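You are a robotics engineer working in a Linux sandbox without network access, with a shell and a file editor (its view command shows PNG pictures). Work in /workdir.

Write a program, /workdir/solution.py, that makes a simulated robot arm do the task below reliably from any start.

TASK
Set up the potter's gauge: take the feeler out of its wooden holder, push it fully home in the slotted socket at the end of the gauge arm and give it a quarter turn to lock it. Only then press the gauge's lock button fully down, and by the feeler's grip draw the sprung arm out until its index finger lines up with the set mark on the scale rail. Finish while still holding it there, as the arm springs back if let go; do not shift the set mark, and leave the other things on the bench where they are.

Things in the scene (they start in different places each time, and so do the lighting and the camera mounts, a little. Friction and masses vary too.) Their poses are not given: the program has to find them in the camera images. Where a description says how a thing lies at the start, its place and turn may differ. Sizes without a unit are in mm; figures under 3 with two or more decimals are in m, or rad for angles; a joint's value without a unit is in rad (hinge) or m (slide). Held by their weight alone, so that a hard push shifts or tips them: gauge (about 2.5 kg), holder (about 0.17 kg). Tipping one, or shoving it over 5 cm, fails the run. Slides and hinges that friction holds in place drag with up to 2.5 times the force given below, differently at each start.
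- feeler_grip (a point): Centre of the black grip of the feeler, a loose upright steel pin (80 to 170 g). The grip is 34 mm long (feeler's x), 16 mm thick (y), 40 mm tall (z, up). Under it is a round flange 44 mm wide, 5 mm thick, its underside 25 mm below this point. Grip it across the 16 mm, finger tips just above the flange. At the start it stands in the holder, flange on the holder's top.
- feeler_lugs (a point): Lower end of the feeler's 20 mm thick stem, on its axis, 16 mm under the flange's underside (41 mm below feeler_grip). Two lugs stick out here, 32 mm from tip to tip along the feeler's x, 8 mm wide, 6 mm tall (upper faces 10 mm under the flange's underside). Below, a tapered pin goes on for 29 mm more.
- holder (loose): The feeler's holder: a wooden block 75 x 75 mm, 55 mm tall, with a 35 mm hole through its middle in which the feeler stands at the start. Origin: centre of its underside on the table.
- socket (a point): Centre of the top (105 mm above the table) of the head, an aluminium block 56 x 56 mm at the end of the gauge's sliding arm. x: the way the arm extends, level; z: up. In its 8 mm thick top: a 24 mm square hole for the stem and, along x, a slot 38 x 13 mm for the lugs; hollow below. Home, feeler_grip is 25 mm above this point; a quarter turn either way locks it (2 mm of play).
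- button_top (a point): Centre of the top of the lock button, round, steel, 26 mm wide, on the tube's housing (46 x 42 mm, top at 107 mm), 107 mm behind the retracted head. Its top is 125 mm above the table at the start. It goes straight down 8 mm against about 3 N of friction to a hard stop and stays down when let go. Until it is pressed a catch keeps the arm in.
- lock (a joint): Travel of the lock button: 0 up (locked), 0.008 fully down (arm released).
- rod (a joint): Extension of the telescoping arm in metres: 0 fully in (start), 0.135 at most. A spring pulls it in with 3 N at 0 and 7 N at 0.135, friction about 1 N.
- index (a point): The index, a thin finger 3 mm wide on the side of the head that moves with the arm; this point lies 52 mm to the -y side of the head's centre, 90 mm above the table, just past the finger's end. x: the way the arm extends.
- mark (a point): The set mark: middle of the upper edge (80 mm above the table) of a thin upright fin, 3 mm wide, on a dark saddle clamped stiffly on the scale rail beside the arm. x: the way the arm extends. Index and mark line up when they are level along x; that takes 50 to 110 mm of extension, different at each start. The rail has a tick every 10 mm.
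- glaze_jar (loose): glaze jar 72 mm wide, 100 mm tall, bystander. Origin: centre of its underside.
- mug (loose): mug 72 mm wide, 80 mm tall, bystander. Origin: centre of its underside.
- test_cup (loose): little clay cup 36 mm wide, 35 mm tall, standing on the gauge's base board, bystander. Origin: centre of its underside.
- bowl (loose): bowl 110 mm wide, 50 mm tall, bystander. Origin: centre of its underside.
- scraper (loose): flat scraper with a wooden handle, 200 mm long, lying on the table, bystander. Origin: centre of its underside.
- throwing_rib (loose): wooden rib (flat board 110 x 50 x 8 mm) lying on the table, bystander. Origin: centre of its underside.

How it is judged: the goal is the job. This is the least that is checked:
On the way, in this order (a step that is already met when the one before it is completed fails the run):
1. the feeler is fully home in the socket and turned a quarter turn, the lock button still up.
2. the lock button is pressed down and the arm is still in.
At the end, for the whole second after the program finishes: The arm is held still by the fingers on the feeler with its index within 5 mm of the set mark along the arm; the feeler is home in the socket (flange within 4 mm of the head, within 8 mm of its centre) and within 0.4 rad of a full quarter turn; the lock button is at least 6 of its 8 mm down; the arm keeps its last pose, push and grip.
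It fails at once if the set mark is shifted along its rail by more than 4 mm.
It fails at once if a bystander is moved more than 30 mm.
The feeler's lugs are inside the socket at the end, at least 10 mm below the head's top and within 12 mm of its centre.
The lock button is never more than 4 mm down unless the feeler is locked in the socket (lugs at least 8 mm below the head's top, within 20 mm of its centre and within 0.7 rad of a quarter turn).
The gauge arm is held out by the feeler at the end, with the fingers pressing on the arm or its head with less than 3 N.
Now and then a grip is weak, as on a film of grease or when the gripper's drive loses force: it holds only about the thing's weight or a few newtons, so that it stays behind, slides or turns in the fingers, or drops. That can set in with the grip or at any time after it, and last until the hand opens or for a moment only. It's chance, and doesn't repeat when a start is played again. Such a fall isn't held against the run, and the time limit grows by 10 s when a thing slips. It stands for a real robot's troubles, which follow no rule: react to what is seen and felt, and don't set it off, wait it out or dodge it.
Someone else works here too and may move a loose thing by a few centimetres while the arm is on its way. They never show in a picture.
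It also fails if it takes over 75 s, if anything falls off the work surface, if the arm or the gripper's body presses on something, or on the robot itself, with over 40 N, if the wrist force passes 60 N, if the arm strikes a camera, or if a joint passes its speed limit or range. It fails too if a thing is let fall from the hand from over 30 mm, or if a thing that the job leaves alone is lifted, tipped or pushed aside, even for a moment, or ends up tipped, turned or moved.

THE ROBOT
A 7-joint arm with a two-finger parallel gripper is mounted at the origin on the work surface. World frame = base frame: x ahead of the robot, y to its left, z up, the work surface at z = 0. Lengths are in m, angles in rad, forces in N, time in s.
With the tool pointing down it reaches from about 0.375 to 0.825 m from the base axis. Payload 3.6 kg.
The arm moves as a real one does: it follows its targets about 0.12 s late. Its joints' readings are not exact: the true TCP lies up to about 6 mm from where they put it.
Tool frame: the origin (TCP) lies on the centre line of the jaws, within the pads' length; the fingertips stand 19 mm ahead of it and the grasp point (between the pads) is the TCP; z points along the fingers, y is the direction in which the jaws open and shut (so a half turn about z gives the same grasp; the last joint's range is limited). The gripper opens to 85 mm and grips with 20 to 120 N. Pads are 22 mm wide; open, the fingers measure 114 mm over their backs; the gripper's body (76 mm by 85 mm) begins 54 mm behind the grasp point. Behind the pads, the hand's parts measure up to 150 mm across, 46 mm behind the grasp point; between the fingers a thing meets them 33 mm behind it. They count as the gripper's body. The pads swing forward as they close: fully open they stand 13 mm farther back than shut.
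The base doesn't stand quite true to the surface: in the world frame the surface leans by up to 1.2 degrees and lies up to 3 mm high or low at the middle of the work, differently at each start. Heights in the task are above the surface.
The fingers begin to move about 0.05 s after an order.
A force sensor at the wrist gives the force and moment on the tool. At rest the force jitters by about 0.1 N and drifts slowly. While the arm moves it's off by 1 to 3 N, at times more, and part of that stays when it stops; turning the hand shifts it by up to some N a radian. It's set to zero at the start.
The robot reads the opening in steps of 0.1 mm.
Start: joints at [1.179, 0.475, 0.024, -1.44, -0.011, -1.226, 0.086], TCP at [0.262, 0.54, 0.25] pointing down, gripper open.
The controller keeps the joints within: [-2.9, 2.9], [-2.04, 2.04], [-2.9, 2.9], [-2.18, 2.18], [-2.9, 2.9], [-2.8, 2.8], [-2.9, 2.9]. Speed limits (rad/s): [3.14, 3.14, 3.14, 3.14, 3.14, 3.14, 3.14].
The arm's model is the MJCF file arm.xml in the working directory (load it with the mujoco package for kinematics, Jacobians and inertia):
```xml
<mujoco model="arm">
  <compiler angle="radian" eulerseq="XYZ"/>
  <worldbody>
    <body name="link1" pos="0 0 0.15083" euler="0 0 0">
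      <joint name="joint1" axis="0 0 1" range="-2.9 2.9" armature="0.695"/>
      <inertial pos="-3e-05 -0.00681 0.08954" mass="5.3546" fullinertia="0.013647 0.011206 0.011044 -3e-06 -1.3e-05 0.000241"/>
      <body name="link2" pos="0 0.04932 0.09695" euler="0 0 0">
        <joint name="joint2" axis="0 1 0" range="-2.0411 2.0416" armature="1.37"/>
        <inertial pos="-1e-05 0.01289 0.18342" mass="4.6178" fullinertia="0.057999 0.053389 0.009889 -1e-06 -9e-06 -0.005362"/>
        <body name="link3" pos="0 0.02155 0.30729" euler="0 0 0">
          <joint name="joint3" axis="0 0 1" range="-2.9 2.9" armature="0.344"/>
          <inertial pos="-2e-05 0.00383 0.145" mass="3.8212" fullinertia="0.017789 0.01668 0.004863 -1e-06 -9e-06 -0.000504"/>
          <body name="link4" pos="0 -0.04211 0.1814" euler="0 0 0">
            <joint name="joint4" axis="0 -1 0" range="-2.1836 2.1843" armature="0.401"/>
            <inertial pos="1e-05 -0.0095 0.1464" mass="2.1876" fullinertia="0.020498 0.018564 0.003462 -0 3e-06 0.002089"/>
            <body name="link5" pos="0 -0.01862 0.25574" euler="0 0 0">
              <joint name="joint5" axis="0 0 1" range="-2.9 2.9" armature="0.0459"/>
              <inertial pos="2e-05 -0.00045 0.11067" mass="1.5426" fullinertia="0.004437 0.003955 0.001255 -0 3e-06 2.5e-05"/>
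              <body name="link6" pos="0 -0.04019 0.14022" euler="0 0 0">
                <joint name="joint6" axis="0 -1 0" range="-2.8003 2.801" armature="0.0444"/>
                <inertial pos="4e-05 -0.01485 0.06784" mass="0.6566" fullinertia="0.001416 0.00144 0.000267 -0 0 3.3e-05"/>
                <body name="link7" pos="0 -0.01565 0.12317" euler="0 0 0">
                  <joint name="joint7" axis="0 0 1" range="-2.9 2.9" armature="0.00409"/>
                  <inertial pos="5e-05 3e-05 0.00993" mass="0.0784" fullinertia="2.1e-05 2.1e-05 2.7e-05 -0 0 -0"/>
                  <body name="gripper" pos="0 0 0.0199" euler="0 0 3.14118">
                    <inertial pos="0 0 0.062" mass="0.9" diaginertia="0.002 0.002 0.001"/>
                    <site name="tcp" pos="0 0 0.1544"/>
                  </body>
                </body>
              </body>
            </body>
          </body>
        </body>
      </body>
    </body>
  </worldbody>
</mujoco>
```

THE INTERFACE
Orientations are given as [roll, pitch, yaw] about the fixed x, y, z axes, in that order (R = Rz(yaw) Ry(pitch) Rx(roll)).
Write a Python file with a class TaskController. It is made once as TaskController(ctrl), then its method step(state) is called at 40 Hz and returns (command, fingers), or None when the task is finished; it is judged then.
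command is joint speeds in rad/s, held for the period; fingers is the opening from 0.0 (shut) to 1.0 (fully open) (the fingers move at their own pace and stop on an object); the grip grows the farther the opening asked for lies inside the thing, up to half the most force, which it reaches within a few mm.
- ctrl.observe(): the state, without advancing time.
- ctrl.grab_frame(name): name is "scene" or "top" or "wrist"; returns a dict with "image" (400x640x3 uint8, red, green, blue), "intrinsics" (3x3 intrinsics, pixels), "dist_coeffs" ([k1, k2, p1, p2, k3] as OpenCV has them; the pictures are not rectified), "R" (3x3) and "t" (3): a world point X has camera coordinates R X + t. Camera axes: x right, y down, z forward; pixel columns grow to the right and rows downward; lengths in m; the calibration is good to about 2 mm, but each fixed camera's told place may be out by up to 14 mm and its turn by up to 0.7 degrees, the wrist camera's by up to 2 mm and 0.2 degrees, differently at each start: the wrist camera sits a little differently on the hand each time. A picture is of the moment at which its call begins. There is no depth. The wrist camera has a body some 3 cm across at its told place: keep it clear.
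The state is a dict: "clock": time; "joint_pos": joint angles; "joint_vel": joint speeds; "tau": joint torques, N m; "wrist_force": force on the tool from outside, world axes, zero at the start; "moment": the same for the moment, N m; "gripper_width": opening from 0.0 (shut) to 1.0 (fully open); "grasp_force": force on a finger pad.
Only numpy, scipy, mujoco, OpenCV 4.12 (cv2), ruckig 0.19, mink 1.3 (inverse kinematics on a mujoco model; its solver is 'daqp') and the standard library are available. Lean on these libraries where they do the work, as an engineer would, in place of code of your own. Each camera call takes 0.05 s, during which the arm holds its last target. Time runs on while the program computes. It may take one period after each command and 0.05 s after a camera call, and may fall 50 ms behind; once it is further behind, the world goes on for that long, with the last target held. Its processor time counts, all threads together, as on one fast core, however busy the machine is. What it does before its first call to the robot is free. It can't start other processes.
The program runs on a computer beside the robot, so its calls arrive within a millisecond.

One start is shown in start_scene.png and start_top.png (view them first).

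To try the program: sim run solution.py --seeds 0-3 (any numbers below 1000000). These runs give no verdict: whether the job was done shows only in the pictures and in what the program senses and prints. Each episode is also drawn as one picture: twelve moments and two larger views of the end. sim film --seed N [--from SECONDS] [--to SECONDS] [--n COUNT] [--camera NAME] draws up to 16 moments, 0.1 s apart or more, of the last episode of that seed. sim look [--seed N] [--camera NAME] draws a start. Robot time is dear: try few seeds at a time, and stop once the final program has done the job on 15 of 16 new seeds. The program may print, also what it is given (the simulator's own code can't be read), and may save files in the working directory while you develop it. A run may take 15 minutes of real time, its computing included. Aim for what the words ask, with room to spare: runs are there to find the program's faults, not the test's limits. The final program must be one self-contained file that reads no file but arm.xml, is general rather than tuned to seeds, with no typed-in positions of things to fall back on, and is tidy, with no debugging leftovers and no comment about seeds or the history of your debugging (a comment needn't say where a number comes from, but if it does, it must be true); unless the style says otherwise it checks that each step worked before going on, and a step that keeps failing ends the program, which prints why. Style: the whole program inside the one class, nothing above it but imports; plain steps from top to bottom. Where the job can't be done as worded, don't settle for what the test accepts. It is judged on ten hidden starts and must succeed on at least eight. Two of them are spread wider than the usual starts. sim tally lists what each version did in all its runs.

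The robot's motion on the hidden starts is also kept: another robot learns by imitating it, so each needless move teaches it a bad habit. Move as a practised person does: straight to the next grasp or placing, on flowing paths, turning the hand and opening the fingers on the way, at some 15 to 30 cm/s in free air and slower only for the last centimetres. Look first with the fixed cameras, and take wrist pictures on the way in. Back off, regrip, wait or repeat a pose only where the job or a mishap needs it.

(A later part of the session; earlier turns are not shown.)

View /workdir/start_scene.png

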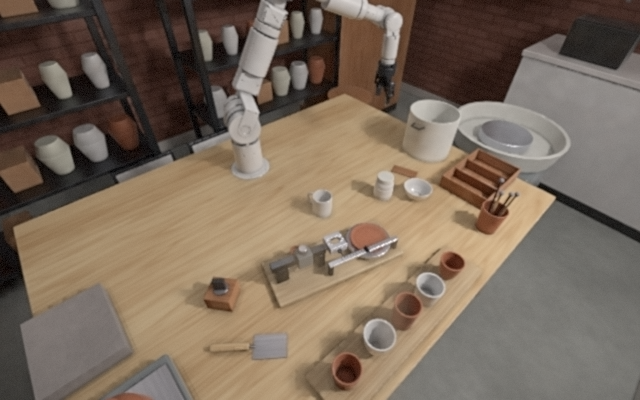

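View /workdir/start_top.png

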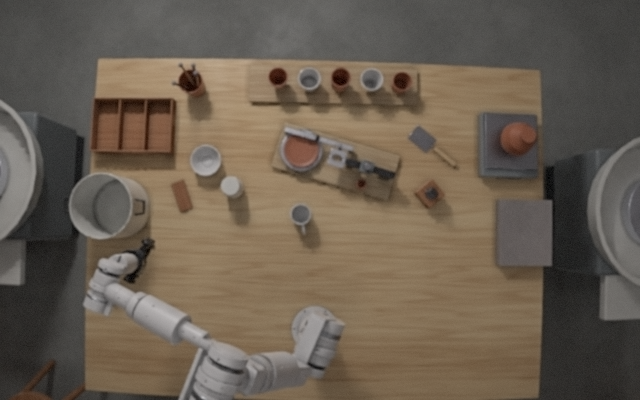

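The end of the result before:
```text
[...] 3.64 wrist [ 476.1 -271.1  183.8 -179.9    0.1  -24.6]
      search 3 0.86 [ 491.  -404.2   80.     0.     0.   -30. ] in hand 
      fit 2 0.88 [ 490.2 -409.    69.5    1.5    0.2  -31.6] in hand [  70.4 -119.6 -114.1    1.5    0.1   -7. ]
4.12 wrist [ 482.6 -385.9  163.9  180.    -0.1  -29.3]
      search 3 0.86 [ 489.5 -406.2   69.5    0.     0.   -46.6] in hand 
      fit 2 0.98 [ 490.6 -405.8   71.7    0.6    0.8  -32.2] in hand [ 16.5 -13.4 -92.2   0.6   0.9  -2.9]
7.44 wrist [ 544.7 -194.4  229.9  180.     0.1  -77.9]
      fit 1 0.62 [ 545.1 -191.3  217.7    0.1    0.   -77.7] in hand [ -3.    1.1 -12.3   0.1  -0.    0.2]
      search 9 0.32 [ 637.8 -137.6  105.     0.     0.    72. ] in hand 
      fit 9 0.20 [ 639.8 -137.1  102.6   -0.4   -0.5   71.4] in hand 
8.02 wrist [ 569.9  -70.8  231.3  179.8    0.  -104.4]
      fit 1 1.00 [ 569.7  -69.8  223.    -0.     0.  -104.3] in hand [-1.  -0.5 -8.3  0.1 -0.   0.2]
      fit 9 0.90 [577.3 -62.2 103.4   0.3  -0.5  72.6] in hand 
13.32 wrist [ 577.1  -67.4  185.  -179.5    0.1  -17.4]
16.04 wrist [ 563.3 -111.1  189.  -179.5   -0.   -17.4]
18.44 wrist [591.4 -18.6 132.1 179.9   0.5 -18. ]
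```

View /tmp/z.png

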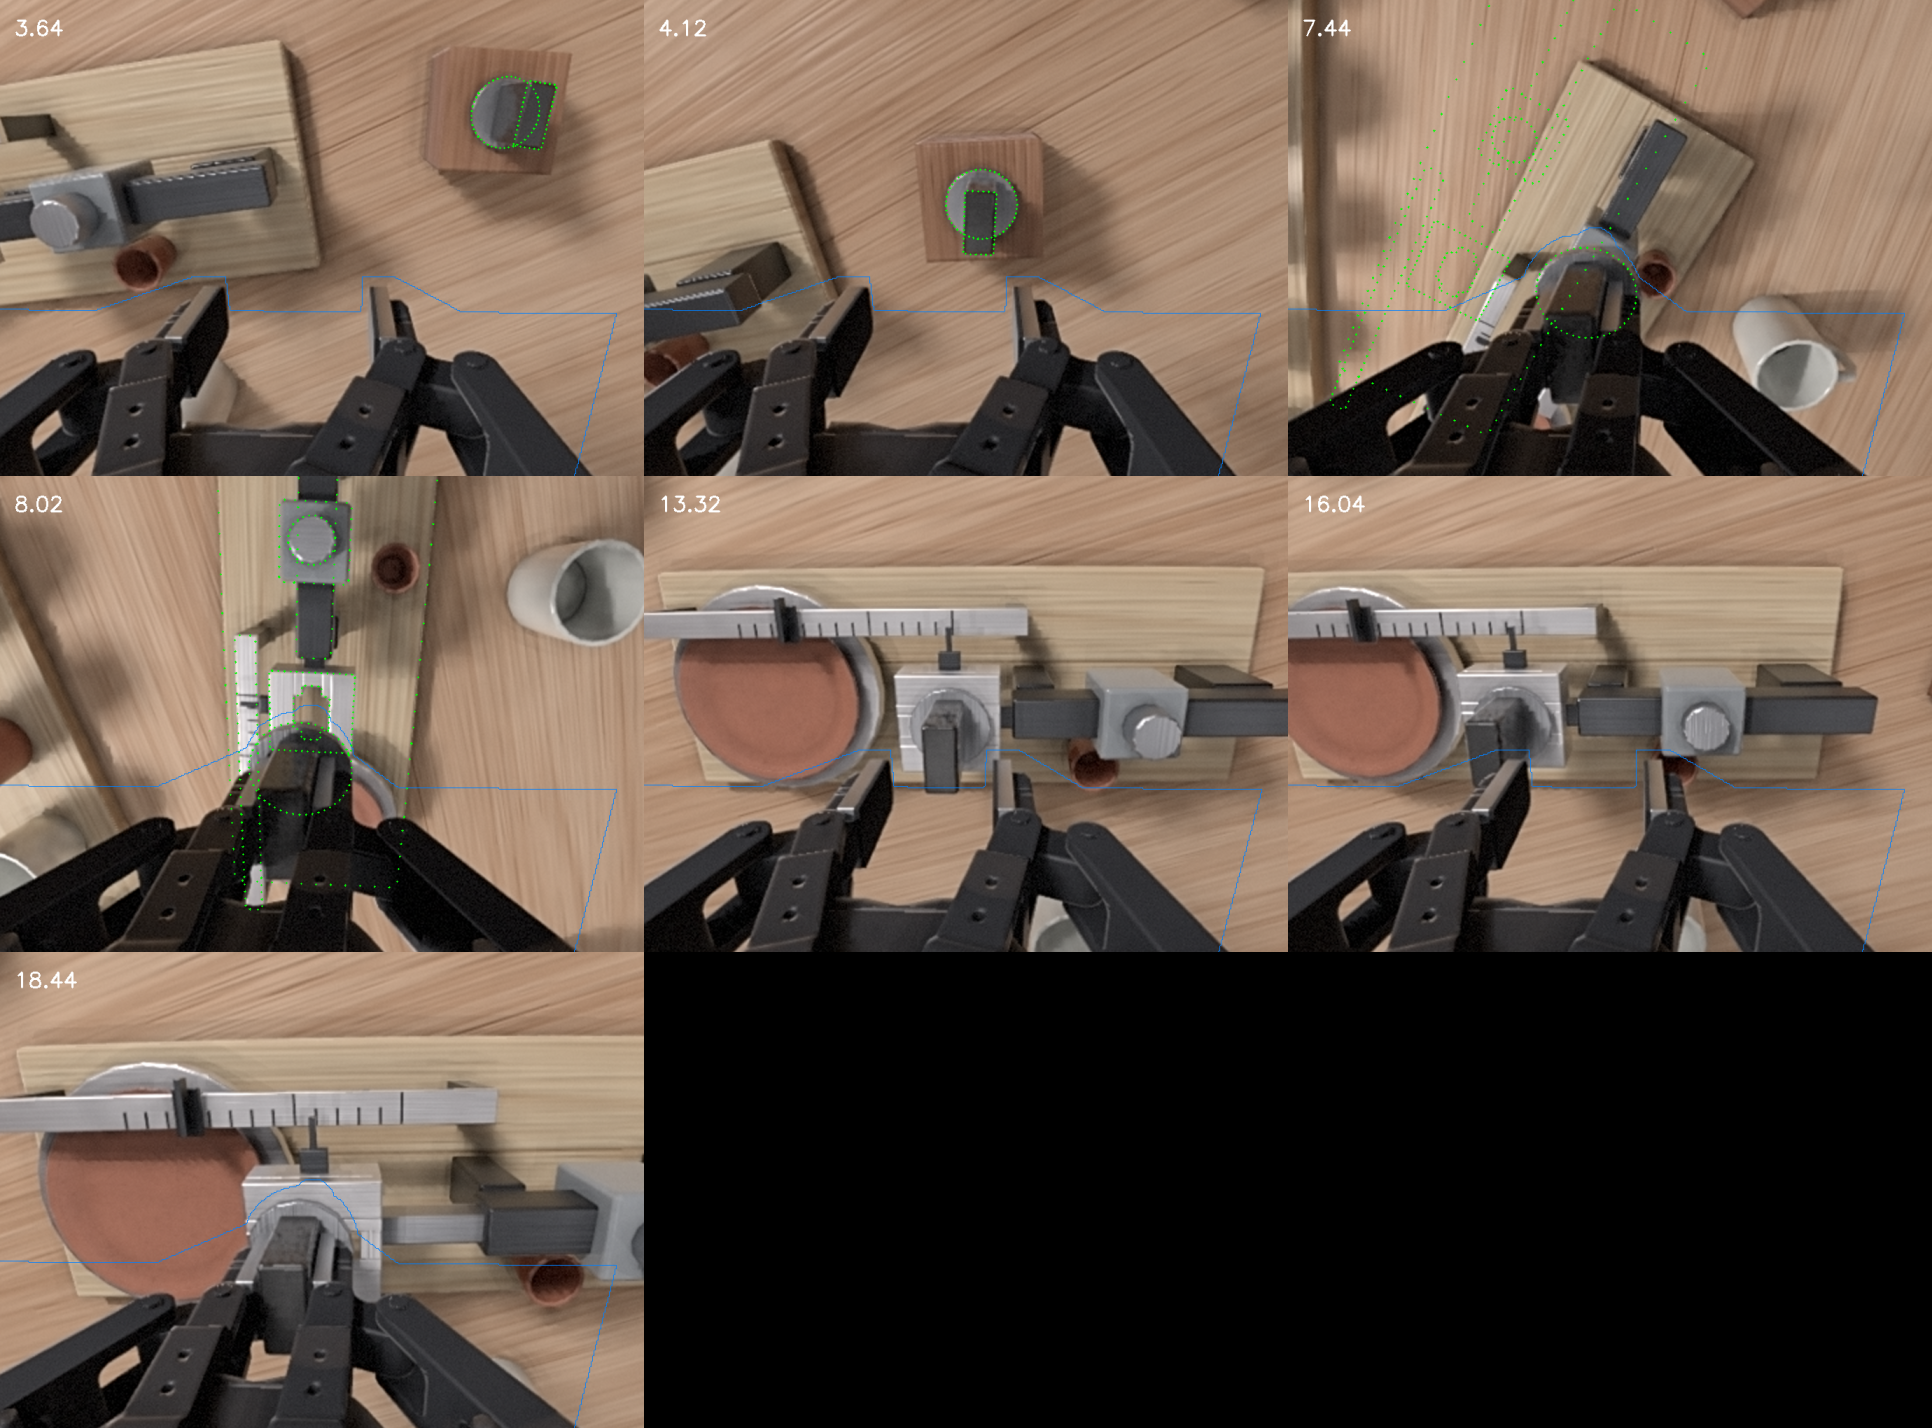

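```bash
cd /workdir; python dev/show.py 0 4.2 6.2 4; python dev/show.py 0 8 12.8 3;python dev/show.py 0 14 16 2; python dev/show.py 0 16.5 19.5 3
```

```text
4.22 pick           [ 482.  -400.4  155.2] e [  6.1  -5.9 -10. ] yaw -0.53 F [-0.3 -2.6 -0.5] Mz -0.10 w 55.0 g 0 cpu 1
4.32 pick           [ 487.2 -404.5  148.3] e [  1.9  -4.  -13. ] yaw -0.53 F [-0.1  0.   0.2] Mz -0.10 w 55.0 g 0 cpu 0
4.42 pick           [ 491.5 -406.8  138.4] e [ -1.5   0.1 -13.2] yaw -0.54 F [-0.5  0.2 -0.5] Mz -0.11 w 55.0 g 0 cpu 0
4.52 pick           [ 494.4 -407.4  129.8] e [ -3.8   1.6 -14.5] yaw -0.55 F [ 0.3 -0.1 -0.1] Mz -0.11 w 55.0 g 0 cpu 0
4.62 pick           [ 494.7 -406.6  119.3] e [ -4.1   0.8 -14.1] yaw -0.56 F [ 0.2 -0.2 -0.5] Mz -0.11 w 55.0 g 0 cpu 1
4.72 pick           [ 493.4 -405.9  108.8] e [ -2.7   0.1 -13.6] yaw -0.56 F [-0.5 -0.9  0.1] Mz -0.11 w 55.0 g 0 cpu 0
4.82 pick           [ 492.4 -405.6   98.6] e [ -1.8  -0.3 -13.3] yaw -0.56 F [-0.1 -0.3 -0.5] Mz -0.11 w 55.0 g 0 cpu 1
4.92 pick           [ 491.5 -405.8   88.5] e [ -0.9  -0.  -11.1] yaw -0.56 F [ 0.3 -0.2  0.1] Mz -0.11 w 55.0 g 0 cpu 0
5.02 pick           [ 490.7 -406.    79.9] e [-0.1  0.2 -4.2] yaw -0.56 F [ 0.5 -0.3 -0.7] Mz -0.11 w 55.0 g 0 cpu 0
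5.12 pick           [ 490.4 -406.2   76.2] e [ 0.2  0.4 -0.5] yaw -0.56 F [-0.5 -0.1 -0.8] Mz -0.10 w 55.0 g 0 cpu 0
5.22 pick/close     [ 490.6 -406.4   75.7] e [0.  0.5 0.1] yaw -0.56 F [-0.3 -0.6  0.1] Mz -0.11 w 55.0 g 0 cpu 0
5.32 pick/close     [ 490.5 -406.5   75.6] e [0.1 0.7 0.2] yaw -0.56 F [-0.1 -0.3 -0.3] Mz -0.11 w 41.8 g 0 cpu 0
5.42 pick/close     [ 490.2 -406.6   75.6] e [0.4 0.7 0.1] yaw -0.56 F [0.3 1.  2. ] Mz -0.10 w 26.9 g 3 cpu 0
5.52 pick/close     [ 489.4 -407.7   76.1] e [ 1.3  1.8 -0.4] yaw -0.56 F [-1.  -2.1 12.1] Mz -0.05 w 15.3 g 64 cpu 0
5.62 pick/close     [ 489.2 -407.8   76.1] e [ 1.4  2.  -0.4] yaw -0.56 F [-0.8 -1.1 13.1] Mz -0.12 w 15.3 g 64 cpu 0
5.72 carry          [ 489.2 -407.8   76.1] e [1.4 2.  1. ] yaw -0.56 F [-0.3 -1.1 12.7] Mz -0.10 w 15.3 g 64 cpu 0
5.82 carry          [ 489.2 -407.8   76.1] e [1.4 2.  9. ] yaw -0.56 F [-0.1 -1.  13.2] Mz -0.10 w 15.3 g 64 cpu 1
5.92 carry          [ 487.7 -406.5   77.5] e [ 3.   0.6 23.4] yaw -0.56 F [ 1.2 -1.  -2.3] Mz -0.11 w 15.3 g 61 cpu 1
6.02 carry          [ 486.7 -404.8   90.3] e [ 4.  -1.  30.5] yaw -0.56 F [ 0.2  0.6 -2. ] Mz -0.10 w 15.3 g 61 cpu 0
6.12 carry          [ 488.7 -404.9  110.4] e [ 2.  -1.  30.4] yaw -0.56 F [ 0.2  0.6 -1.6] Mz -0.11 w 15.3 g 61 cpu 0
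8.02 insert         [569.9 -70.8 231.3] e [  7.6   7.5 -14.8] yaw -1.82 F [-2.1 -0.2 -0.8] Mz -0.13 w 15.3 g 62 cpu 33
8.14 insert         [576.3 -62.9 223.5] e [  1.8  -0.1 -13.1] yaw -1.87 F [-0.4  0.  -1. ] Mz -0.13 w 15.3 g 62 cpu 0
8.22 insert         [579.1 -61.4 218.6] e [ -1.3  -2.  -10.9] yaw -1.87 F [-0.2  0.6 -0.6] Mz -0.14 w 15.3 g 62 cpu 0
8.29 insert         [579.2 -61.  213.1] e [-1.7 -2.8 -6.3] yaw -1.87 F [ 0.5 -0.3 -1.8] Mz -0.13 w 15.3 g 62 cpu 0
8.37 insert         [578.7 -61.  209.8] e [-1.2 -2.8 -5.3] yaw -1.87 F [-0.1 -0.7 -1.2] Mz -0.12 w 15.3 g 62 cpu 0
8.44 insert         [578.5 -61.6 207.3] e [-0.9 -2.2 -6.5] yaw -1.87 F [-0.3 -0.4 -0.9] Mz -0.13 w 15.3 g 62 cpu 0
8.52 insert         [578.1 -62.  203.9] e [-0.6 -1.8 -6.9] yaw -1.87 F [-0.1  0.1 -0.9] Mz -0.13 w 15.3 g 62 cpu 0
8.59 insert         [577.8 -62.4 200. ] e [-0.3 -1.4 -6.7] yaw -1.87 F [ 0.3 -0.3 -1.8] Mz -0.13 w 15.3 g 62 cpu 1
8.67 insert         [577.6 -62.8 196.1] e [-0.1 -1.  -6.6] yaw -1.87 F [-0.1 -0.8 -1.6] Mz -0.13 w 15.3 g 62 cpu 0
8.74 insert         [577.4 -63.1 192.3] e [ 0.1 -0.7 -6.5] yaw -1.87 F [ 0.5 -0.2 -0.8] Mz -0.12 w 15.3 g 62 cpu 0
8.82 insert         [577.4 -63.3 188.5] e [ 0.1 -0.4 -6.5] yaw -1.88 F [-0.5  0.4 -0.6] Mz -0.12 w 15.3 g 62 cpu 0
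8.89 insert         [577.3 -63.5 184.8] e [ 0.2 -0.3 -6.5] yaw -1.88 F [-0.7 -0.2 -0.3] Mz -0.12 w 15.3 g 62 cpu 0
8.97 insert         [577.3 -63.6 181. ] e [ 0.2 -0.2 -6.5] yaw -1.88 F [-1.  -0.7  0.3] Mz -0.13 w 15.3 g 62 cpu 0
9.04 insert         [577.3 -63.6 177.3] e [ 0.2 -0.2 -6.6] yaw -1.88 F [-0.7 -0.3  0.3] Mz -0.13 w 15.3 g 62 cpu 0
9.12 insert         [577.3 -63.6 173.6] e [ 0.2 -0.1 -6.6] yaw -1.88 F [-0.8 -0.4  0.4] Mz -0.13 w 15.3 g 62 cpu 0
9.19 insert         [577.3 -63.6 169.8] e [ 0.2 -0.1 -6.4] yaw -1.88 F [-0.1 -0.5  0. ] Mz -0.14 w 15.3 g 62 cpu 0
9.27 insert         [577.3 -63.6 166.1] e [ 0.3 -0.1 -4.2] yaw -1.88 F [-0.1  0.1  0. ] Mz -0.13 w 15.3 g 62 cpu 1
9.34 insert         [577.1 -63.6 163.1] e [ 0.4 -0.2 -1.4] yaw -1.88 F [-0.   0.2 -0.4] Mz -0.12 w 15.3 g 62 cpu 0
9.42 insert         [577.2 -63.6 161.9] e [ 0.3 -0.2 -1.6] yaw -1.88 F [-0.5 -0.  -0.2] Mz -0.13 w 15.3 g 62 cpu 0
9.49 insert         [577.4 -63.6 161.1] e [ 0.1 -0.1 -2.7] yaw -1.88 F [-0.3 -0.2  0.1] Mz -0.13 w 15.3 g 62 cpu 0
9.57 insert         [577.4 -63.7 159.7] e [ 0.2 -0.1 -3.2] yaw -1.88 F [-0.2 -0.2 -0.1] Mz -0.13 w 15.3 g 62 cpu 0
9.64 insert         [577.3 -63.7 157.8] e [ 0.2 -0.1 -3.2] yaw -1.88 F [ 0.2 -0.5  0.3] Mz -0.13 w 15.3 g 62 cpu 0
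9.72 insert         [577.3 -63.6 156. ] e [ 0.2 -0.1 -3.2] yaw -1.88 F [-0.4 -0.4 -0.2] Mz -0.14 w 15.3 g 62 cpu 0
9.79 insert         [577.3 -63.7 154.1] e [ 0.2 -0.1 -3.2] yaw -1.88 F [-0.6  0.1  0.1] Mz -0.13 w 15.3 g 62 cpu 0
9.87 insert         [577.3 -63.7 152.2] e [ 0.2 -0.1 -3.2] yaw -1.88 F [-0.3  0.1  0.3] Mz -0.13 w 15.3 g 62 cpu 1
9.94 insert         [577.3 -63.6 150.3] e [ 0.3 -0.2 -3.1] yaw -1.88 F [-0.5  0.2  0.1] Mz -0.14 w 15.3 g 62 cpu 0
10.02 insert         [577.2 -63.6 148.4] e [ 0.3 -0.2 -3.1] yaw -1.88 F [-0.9  0.3 -0.4] Mz -0.12 w 15.3 g 62 cpu 0
10.09 insert         [577.2 -63.6 146.5] e [ 0.3 -0.1 -3.1] yaw -1.88 F [-0.2  0.3  0. ] Mz -0.12 w 15.3 g 62 cpu 0
10.17 insert         [577.3 -63.6 144.7] e [ 0.2 -0.1 -3.2] yaw -1.88 F [-0.2  0.6 -0.2] Mz -0.12 w 15.3 g 62 cpu 0
10.24 insert         [577.3 -63.6 142.8] e [ 0.2 -0.1 -3.2] yaw -1.88 F [-0.8  0.2  0.1] Mz -0.12 w 15.3 g 62 cpu 0
10.32 insert         [577.3 -63.6 140.9] e [ 0.3 -0.1 -3.2] yaw -1.88 F [-0.3 -0.4  0.2] Mz -0.13 w 15.3 g 62 cpu 0
10.39 insert         [577.3 -63.7 139.1] e [ 0.2 -0.1 -3.2] yaw -1.88 F [-0.4 -0.1 -0.2] Mz -0.13 w 15.3 g 62 cpu 1
10.47 insert         [577.2 -63.7 137.2] e [ 0.3 -0.1 -3.2] yaw -1.88 F [-0.2  0.5 -0. ] Mz -0.13 w 15.3 g 62 cpu 0
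10.54 insert         [577.3 -63.6 135.3] e [ 0.3 -0.2 -3.2] yaw -1.88 F [-0.2 -0.1  0.1] Mz -0.13 w 15.3 g 62 cpu 0
10.62 insert         [577.2 -63.6 133.4] e [ 0.3 -0.1 -2.6] yaw -1.88 F [-0.2 -0.1  0.3] Mz -0.13 w 15.3 g 62 cpu 1
10.69 insert         [577.2 -63.6 131.7] e [ 0.3 -0.1 -1. ] yaw -1.88 F [ 0.2 -0.3  0.5] Mz -0.13 w 15.3 g 62 cpu 0
10.77 insert         [577.1 -63.6 130.8] e [ 0.4 -0.1  0.3] yaw -1.88 F [-0.5 -0.1  0.2] Mz -0.13 w 15.3 g 62 cpu 1
10.84 turn           [577.2 -63.6 130.6] e [ 0.3 -0.1  0.6] yaw -1.88 F [-0.5  0.   0.2] Mz -0.12 w 15.3 g 62 cpu 2
10.92 turn           [577.2 -63.6 130.6] e [ 0.4 -0.1  0.6] yaw -1.88 F [-0.4  0.1  0.3] Mz -0.11 w 15.3 g 62 cpu 0
10.99 turn           [577.2 -63.6 130.6] e [ 0.4 -0.   0.6] yaw -1.87 F [-0.4  0.2  0.1] Mz -0.13 w 15.3 g 62 cpu 0
11.07 turn           [577.2 -63.6 130.6] e [0.4 0.1 0.6] yaw -1.87 F [-0.3 -0.1  0. ] Mz -0.13 w 15.3 g 62 cpu 1
11.14 turn           [577.2 -63.6 130.5] e [0.5 0.1 0.8] yaw -1.84 F [-1.  -0.3 -0. ] Mz -0.13 w 15.3 g 62 cpu 0
11.22 turn           [577.2 -63.6 130.5] e [0.6 0.2 0.8] yaw -1.80 F [-1.1  0.5 -0.7] Mz -0.14 w 15.3 g 62 cpu 0
11.29 turn           [577.2 -63.6 130.4] e [0.6 0.2 0.9] yaw -1.73 F [-0.9 -0.3  0.3] Mz -0.14 w 15.3 g 62 cpu 0
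11.37 turn           [577.2 -63.8 130.5] e [0.6 0.5 0.8] yaw -1.64 F [-0.7 -0.1 -0.1] Mz -0.13 w 15.3 g 62 cpu 0
11.44 turn           [577.2 -63.9 130.5] e [0.7 0.7 0.8] yaw -1.54 F [-0.4 -1.1 -1.4] Mz -0.14 w 15.3 g 62 cpu 0
11.52 turn           [577.3 -64.1 130.5] e [0.7 0.9 0.7] yaw -1.42 F [-0.5  0.1 -1.4] Mz -0.13 w 15.3 g 62 cpu 0
11.59 turn           [577.3 -64.  130.5] e [0.7 0.9 0.7] yaw -1.30 F [-0.8  0.4  0. ] Mz -0.13 w 15.3 g 62 cpu 0
11.67 turn           [577.3 -64.  130.6] e [0.7 0.9 0.7] yaw -1.18 F [-0.2 -0.6  1.1] Mz -0.13 w 15.3 g 62 cpu 0
11.74 turn           [577.3 -63.9 130.6] e [0.7 0.9 0.7] yaw -1.06 F [-0.  -1.3  0.4] Mz -0.13 w 15.3 g 62 cpu 0
11.82 turn           [577.3 -63.8 130.6] e [0.7 0.9 0.7] yaw -0.94 F [-1.  -0.4  0.4] Mz -0.13 w 15.3 g 62 cpu 0
11.89 turn           [577.4 -63.8 130.6] e [0.8 0.9 0.7] yaw -0.82 F [-0.8 -0.5 -0.4] Mz -0.11 w 15.3 g 62 cpu 0
11.97 turn           [577.4 -63.7 130.6] e [0.8 0.9 0.7] yaw -0.71 F [ 0.3 -0.3 -0.4] Mz -0.11 w 15.3 g 62 cpu 0
12.04 turn           [577.4 -63.7 130.6] e [0.8 0.9 0.7] yaw -0.59 F [-0.6 -0.4 -0.6] Mz -0.11 w 15.3 g 62 cpu 1
12.12 turn           [577.4 -63.6 130.6] e [0.9 0.9 0.7] yaw -0.50 F [ 0.2  0.2 -0. ] Mz -0.10 w 15.3 g 62 cpu 0
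12.19 turn           [577.4 -63.6 130.6] e [0.9 1.  0.7] yaw -0.42 F [-0.4 -0.1 -0.4] Mz -0.09 w 15.3 g 62 cpu 0
12.27 turn           [577.4 -63.6 130.6] e [1.  1.  0.7] yaw -0.36 F [-0.6  0.8 -0.1] Mz -0.09 w 15.3 g 62 cpu 0
12.34 turn           [577.4 -63.6 130.6] e [1.  1.1 0.7] yaw -0.33 F [-0.3  0.7  0.2] Mz -0.09 w 15.3 g 62 cpu 0
12.42 turn           [577.4 -63.6 130.6] e [1.  1.1 0.7] yaw -0.31 F [-0.9  0.5 -0.1] Mz -0.09 w 15.3 g 62 cpu 1
12.49 turn           [577.4 -63.6 130.6] e [1.  1.  0.6] yaw -0.31 F [-0.3  0.5  0.1] Mz -0.09 w 15.3 g 62 cpu 0
12.57 press          [577.4 -63.3 130.6] e [1.  0.8 0.6] yaw -0.31 F [-0.1  0.6  0. ] Mz -0.09 w 15.3 g 62 cpu 0
12.64 press          [577.5 -63.  130.6] e [0.9 0.4 0.7] yaw -0.31 F [-0.2  0.4  1.3] Mz -0.09 w 24.8 g 0 cpu 1
12.72 press          [577.5 -62.6 130.7] e [0.9 0.1 1.9] yaw -0.30 F [-0.3  0.3  1.1] Mz -0.10 w 35.9 g 0 cpu 0
12.79 press          [577.5 -62.4 130.7] e [ 0.9 -0.2  7.2] yaw -0.30 F [0.1 0.5 1.1] Mz -0.10 w 39.9 g 0 cpu 0
14.02 press          [ 545.5 -165.8  173.6] e [ -0.1   1.1 -15.9] yaw -0.31 F [-1.4 -0.7  2.1] Mz -0.09 w 0.0 g 0 cpu 0
14.07 press          [ 545.7 -164.2  168. ] e [ -0.3  -0.5 -15.3] yaw -0.30 F [-0.3  0.8  1.7] Mz -0.09 w 0.0 g 0 cpu 0
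14.12 press          [ 545.8 -162.3  162.3] e [ -0.4  -2.4 -14.2] yaw -0.30 F [ 0.5  0.3 -0.3] Mz -0.09 w 0.0 g 0 cpu 0
14.17 press          [ 546.3 -160.3  156.8] e [ -0.9  -4.4 -11.8] yaw -0.29 F [ 1.1  1.6 -0.8] Mz -0.09 w 0.0 g 0 cpu 0
14.22 press          [ 546.2 -160.4  151.6] e [-0.8 -4.3 -7.9] yaw -0.29 F [ 1.2  0.4 -1.4] Mz -0.09 w 0.0 g 0 cpu 0
14.27 press          [ 545.9 -160.9  147.5] e [-0.5 -3.8 -3.4] yaw -0.30 F [ 0.8 -0.4 -1.8] Mz -0.09 w 0.0 g 0 cpu 0
14.32 press          [ 545.7 -161.1  144.9] e [-0.3 -3.6  0.1] yaw -0.30 F [ 0.9  0.3 -1.4] Mz -0.09 w 0.0 g 0 cpu 0
14.37 press          [ 545.8 -161.   143.9] e [-0.4 -3.7  1.6] yaw -0.30 F [ 0.9  0.1 -1.5] Mz -0.08 w 0.0 g 0 cpu 1
14.42 press          [ 545.9 -160.8  144. ] e [-0.5 -3.9  1. ] yaw -0.30 F [ 1.2 -0.  -1. ] Mz -0.09 w 0.0 g 0 cpu 0
14.47 press          [ 546.  -160.4  143.9] e [-0.6 -4.3  0.1] yaw -0.30 F [ 1.2  0.4 -1.2] Mz -0.10 w 0.0 g 0 cpu 0
14.52 press          [ 545.9 -160.9  144. ] e [-0.5 -3.8 -0.9] yaw -0.30 F [ 0.9  0.2 -0.7] Mz -0.10 w 0.0 g 0 cpu 0
14.57 press          [ 546.2 -161.2  143.8] e [-0.8 -3.5 -1.7] yaw -0.30 F [ 0.9 -0.  -0.8] Mz -0.09 w 0.0 g 0 cpu 0
14.62 press          [ 546.3 -161.5  143.3] e [-0.9 -3.2 -2.3] yaw -0.30 F [1.2 0.7 1.7] Mz -0.09 w -0.0 g 3 cpu 0
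14.67 press          [ 546.3 -161.5  142.8] e [-0.9 -3.2 -2.8] yaw -0.30 F [0.9 1.7 4.8] Mz -0.09 w -0.0 g 3 cpu 0
14.72 press          [ 546.3 -161.6  141.9] e [-0.9 -3.1 -2.8] yaw -0.30 F [0.9 2.2 4.6] Mz -0.08 w -0.0 g 3 cpu 0
14.77 press          [ 546.2 -161.6  140.9] e [-0.8 -3.1 -2.8] yaw -0.30 F [1.1 2.5 4.9] Mz -0.09 w -0.0 g 3 cpu 0
14.82 press          [ 546.3 -161.5  139.9] e [-0.9 -3.1 -2.8] yaw -0.30 F [1.1 2.6 5. ] Mz -0.09 w -0.0 g 3 cpu 0
14.87 press          [ 546.2 -161.6  138.9] e [-0.8 -3.1 -2.8] yaw -0.30 F [0.9 2.5 4.5] Mz -0.09 w -0.0 g 3 cpu 0
14.92 press          [ 546.2 -161.5  137.9] e [-0.9 -3.2 -2.8] yaw -0.30 F [1.1 2.2 4.6] Mz -0.08 w -0.0 g 3 cpu 0
14.97 press          [ 546.3 -161.5  136.9] e [-0.9 -3.2 -2.8] yaw -0.30 F [0.9 2.6 4.9] Mz -0.08 w -0.0 g 3 cpu 1
15.02 press          [ 546.3 -161.5  135.9] e [-0.9 -3.2 -2.8] yaw -0.30 F [0.8 2.6 4.6] Mz -0.08 w -0.0 g 3 cpu 0
15.07 press          [ 546.4 -161.6  135.3] e [-1.  -3.1 -3.3] yaw -0.30 F [ 0.   3.3 10.7] Mz -0.08 w -0.0 g 6 cpu 0
15.12 press          [ 546.5 -161.6  135.3] e [-1.1 -3.2 -4. ] yaw -0.30 F [-2.6  4.3 20.1] Mz -0.07 w 0.0 g 12 cpu 0
15.17 press          [ 546.6 -161.6  135.1] e [-1.1 -3.4 -3.7] yaw -0.30 F [-4.9  5.2 27.1] Mz -0.07 w 0.0 g 15 cpu 0
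15.22 press          [ 546.7 -161.7  135.1] e [-1.2 -3.5 -1.7] yaw -0.30 F [-6.   5.7 32.2] Mz -0.07 w 0.0 g 17 cpu 1
15.27 press          [ 546.7 -161.7  135.1] e [-1.2 -3.4  2.3] yaw -0.30 F [-6.5  5.9 32.9] Mz -0.07 w 0.0 g 17 cpu 0
15.32 press          [ 546.6 -161.7  135.1] e [-1.2 -3.4  8.3] yaw -0.30 F [-6.   6.1 32.3] Mz -0.07 w 0.0 g 16 cpu 0
15.37 press          [ 546.1 -161.6  135.3] e [-0.7 -3.6 15.8] yaw -0.30 F [-0.3  4.  17.8] Mz -0.09 w 0.0 g 6 cpu 1
15.42 press          [ 545.1 -161.7  136.2] e [ 0.3 -3.5 23.5] yaw -0.30 F [ 1.1  0.5 -1.5] Mz -0.09 w 0.0 g 0 cpu 0
15.47 regrip         [ 542.7 -161.8  140.8] e [ 2.8 -3.4 27.5] yaw -0.30 F [ 0.9  0.2 -2.5] Mz -0.08 w 0.0 g 0 cpu 0
15.52 regrip         [ 542.6 -162.   148.2] e [ 2.9 -2.7 27.4] yaw -0.30 F [-0.1 -0.2 -1.3] Mz -0.09 w 0.0 g 0 cpu 0
15.57 regrip         [ 543.4 -162.2  156.4] e [ 2.6 -1.3 24.7] yaw -0.30 F [ 1.1 -0.5 -1.2] Mz -0.09 w 5.9 g 0 cpu 1
15.62 regrip         [ 544.1 -162.1  164.4] e [ 2.8  1.4 20.1] yaw -0.30 F [ 2.2 -0.5 -0.5] Mz -0.10 w 13.3 g 0 cpu 0
15.67 regrip         [ 544.7 -161.9  171.4] e [ 3.6  5.7 14.6] yaw -0.30 F [ 2.3 -0.  -1.2] Mz -0.08 w 20.7 g 0 cpu 1
15.72 regrip         [ 545.5 -161.5  177.3] e [ 4.9 11.6  9.1] yaw -0.30 F [ 1.5 -0.1 -0.5] Mz -0.09 w 28.2 g 0 cpu 0
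15.77 regrip         [ 546.5 -160.6  181.4] e [ 6.5 18.8  4.9] yaw -0.31 F [ 1.5  0.1 -0.3] Mz -0.09 w 35.6 g 0 cpu 0
15.82 regrip         [ 547.4 -159.2  184.1] e [ 8.6 27.   2.2] yaw -0.32 F [ 1.2 -0.7 -0.9] Mz -0.10 w 43.0 g 0 cpu 0
15.87 regrip         [ 549.  -153.2  185.8] e [10.5 31.7  0.5] yaw -0.32 F [ 0.5 -1.  -0.9] Mz -0.10 w 45.0 g 0 cpu 0
15.92 regrip         [ 552.7 -142.6  186.5] e [10.4 32.3 -0.3] yaw -0.31 F [ 1.7 -0.8 -1.8] Mz -0.09 w 45.0 g 0 cpu 0
15.97 regrip         [ 557.2 -130.1  187.2] e [ 9.4 30.8 -0.9] yaw -0.31 F [ 1.5  1.6 -2.2] Mz -0.10 w 45.0 g 0 cpu 1
16.52 regrip         [579.8 -61.8 182.1] e [ -1.4  -0.8 -14.6] yaw -0.30 F [ 0.7  1.  -0.5] Mz -0.09 w 45.0 g 0 cpu 0
16.59 regrip         [581.2 -62.3 175.3] e [ -2.8  -0.2 -15.3] yaw -0.30 F [ 1.   0.1 -0.8] Mz -0.10 w 45.0 g 0 cpu 1
16.67 regrip         [580.2 -62.4 167.2] e [ -1.8  -0.1 -14.7] yaw -0.30 F [ 0.9  0.6 -0.6] Mz -0.09 w 45.0 g 0 cpu 1
16.74 regrip         [579.3 -62.4 159.1] e [ -0.9  -0.1 -14.1] yaw -0.30 F [ 0.9  1.  -1.2] Mz -0.09 w 45.0 g 0 cpu 0
16.82 regrip         [578.7 -62.4 151.3] e [ -0.3  -0.1 -13.6] yaw -0.30 F [ 1.1  0.4 -0.8] Mz -0.09 w 45.0 g 0 cpu 0
16.89 regrip         [578.3 -62.4 143.7] e [  0.1  -0.1 -11.1] yaw -0.30 F [ 1.8 -0.2 -0.8] Mz -0.10 w 45.0 g 0 cpu 0
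16.97 regrip         [578.  -62.4 137.1] e [ 0.5 -0.1 -5.8] yaw -0.30 F [ 0.8 -0.3 -1.6] Mz -0.09 w 45.0 g 0 cpu 0
17.04 regrip         [577.8 -62.5 133.1] e [ 0.6 -0.  -1.8] yaw -0.30 F [ 0.8  0.2 -0.9] Mz -0.09 w 45.0 g 0 cpu 0
17.12 regrip/close   [577.9 -62.6 131.7] e [ 0.5  0.1 -0.5] yaw -0.31 F [0.  0.3 0.3] Mz -0.09 w 45.0 g 0 cpu 0
17.19 regrip/close   [578.  -62.8 131.4] e [ 0.4  0.2 -0.1] yaw -0.31 F [-0.1  0.1  0. ] Mz -0.09 w 42.6 g 0 cpu 2
17.27 regrip/close   [578.  -62.8 131.3] e [ 0.4  0.3 -0.1] yaw -0.31 F [-0.1  0.  -0.1] Mz -0.09 w 31.8 g 0 cpu 1
17.34 regrip/close   [578.  -62.9 131.3] e [ 0.4  0.3 -0. ] yaw -0.31 F [-0.1 -0.  -0.2] Mz -0.09 w 20.6 g 0 cpu 1
17.42 regrip/close   [578.  -63.  131.4] e [ 0.4  0.4 -0.1] yaw -0.31 F [0.1 0.2 1.9] Mz -0.10 w 15.3 g 60 cpu 0
17.49 regrip/close   [578.  -62.9 131.4] e [ 0.4  0.4 -0.1] yaw -0.31 F [-0.1 -0.1  3.6] Mz -0.09 w 15.3 g 60 cpu 0
17.57 draw           [578.  -63.  131.4] e [0.5 0.8 0.3] yaw -0.31 F [-0.2  0.1  3.1] Mz -0.10 w 15.3 g 60 cpu 1
17.64 draw           [578.  -63.  131.4] e [1.2 3.2 0.5] yaw -0.31 F [-0.1 -0.1  3.1] Mz -0.09 w 15.3 g 60 cpu 0
17.72 draw           [578.  -62.9 131.4] e [3.  8.8 0.6] yaw -0.31 F [-0.4 -0.9  3. ] Mz -0.09 w 15.3 g 60 cpu 0
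17.79 draw           [578.  -62.8 131.3] e [ 5.2 15.8  0.8] yaw -0.31 F [-0.5 -1.2  7. ] Mz -0.06 w 15.3 g 61 cpu 0
17.87 draw           [578.1 -61.8 131.4] e [ 7.3 21.9  1. ] yaw -0.32 F [-0.3 -2.2  4.7] Mz -0.09 w 15.3 g 60 cpu 0
17.94 draw           [579.6 -56.1 131.6] e [ 8.1 23.3  1. ] yaw -0.32 F [-0.4 -3.9  4.7] Mz -0.07 w 15.3 g 60 cpu 0
18.02 draw           [581.7 -49.6 131.7] e [ 8.2 24.   0.9] yaw -0.32 F [-1.9 -5.5  2.5] Mz -0.08 w 15.3 g 60 cpu 0
18.09 draw           [584.1 -42.  131.8] e [ 8.  23.5  0.9] yaw -0.32 F [-1.9 -4.9  3.2] Mz -0.08 w 15.3 g 60 cpu 0
18.17 draw           [586.4 -34.7 131.9] e [ 7.6 22.2  0.9] yaw -0.32 F [-2.6 -5.7  3.4] Mz -0.08 w 15.3 g 60 cpu 1
18.24 draw           [588.5 -27.9 131.9] e [ 6.5 18.5  0.9] yaw -0.31 F [-3.2 -6.1  3.9] Mz -0.07 w 15.3 g 60 cpu 1
18.32 draw           [590.2 -22.6 132. ] e [ 5.  13.7  1. ] yaw -0.31 F [-1.9 -4.8  4.4] Mz -0.08 w 15.3 g 60 cpu 0
18.39 draw           [591.1 -19.7 132. ] e [ 4.1 10.9  1.1] yaw -0.31 F [-2.3 -4.7  4.2] Mz -0.08 w 15.3 g 60 cpu 0
18.52 draw           [591.7 -17.8 132. ] e [3.5 8.9 1.1] yaw -0.31 F [-2.3 -4.7  2.2] Mz -0.07 w 15.3 g 60 cpu 0
18.59 draw           [591.8 -17.3 132.1] e [3.4 8.5 1. ] yaw -0.31 F [-2.  -4.6  1.4] Mz -0.08 w 15.3 g 60 cpu 0
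18.67 draw           [591.8 -17.2 132. ] e [3.4 8.4 1.1] yaw -0.31 F [-2.  -4.7  1. ] Mz -0.08 w 15.3 g 60 cpu 0
18.74 draw           [591.9 -17.2 132.1] e [3.3 8.3 1.1] yaw -0.31 F [-2.  -4.8  1. ] Mz -0.08 w 15.3 g 60 cpu 1
18.82 draw           [591.9 -17.2 132.1] e [3.3 8.3 1.1] yaw -0.31 F [-1.9 -4.7  0.9] Mz -0.08 w 15.3 g 60 cpu 1
18.89 draw           [591.9 -17.1 132.1] e [3.3 8.3 1. ] yaw -0.31 F [-1.8 -4.7  1. ] Mz -0.08 w 15.3 g 60 cpu 0
18.97 draw           [591.9 -17.2 132.1] e [3.3 8.3 1. ] yaw -0.31 F [-1.9 -4.8  1. ] Mz -0.08 w 15.3 g 60 cpu 0
19.04 draw           [591.9 -17.2 132.1] e [3.3 8.3 1. ] yaw -0.31 F [-1.9 -4.8  0.9] Mz -0.08 w 15.3 g 60 cpu 1
19.12 draw           [591.9 -17.1 132.1] e [3.3 8.3 1. ] yaw -0.31 F [-1.8 -4.8  0.9] Mz -0.08 w 15.3 g 60 cpu 0
19.19 draw           [591.9 -17.2 132.1] e [3.3 8.3 1.1] yaw -0.31 F [-1.8 -4.7  0.9] Mz -0.07 w 15.3 g 60 cpu 0
19.27 draw           [591.9 -17.1 132.1] e [3.3 8.3 1.1] yaw -0.31 F [-1.9 -4.7  0.9] Mz -0.08 w 15.3 g 60 cpu 0
19.34 draw           [591.9 -17.1 132.1] e [3.3 8.3 1.1] yaw -0.31 F [-1.8 -4.7  0.9] Mz -0.08 w 15.3 g 60 cpu 1
19.42 draw           [591.9 -17.2 132.1] e [3.3 8.3 1. ] yaw -0.31 F [-1.8 -4.8  1. ] Mz -0.08 w 15.3 g 60 cpu 0
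```

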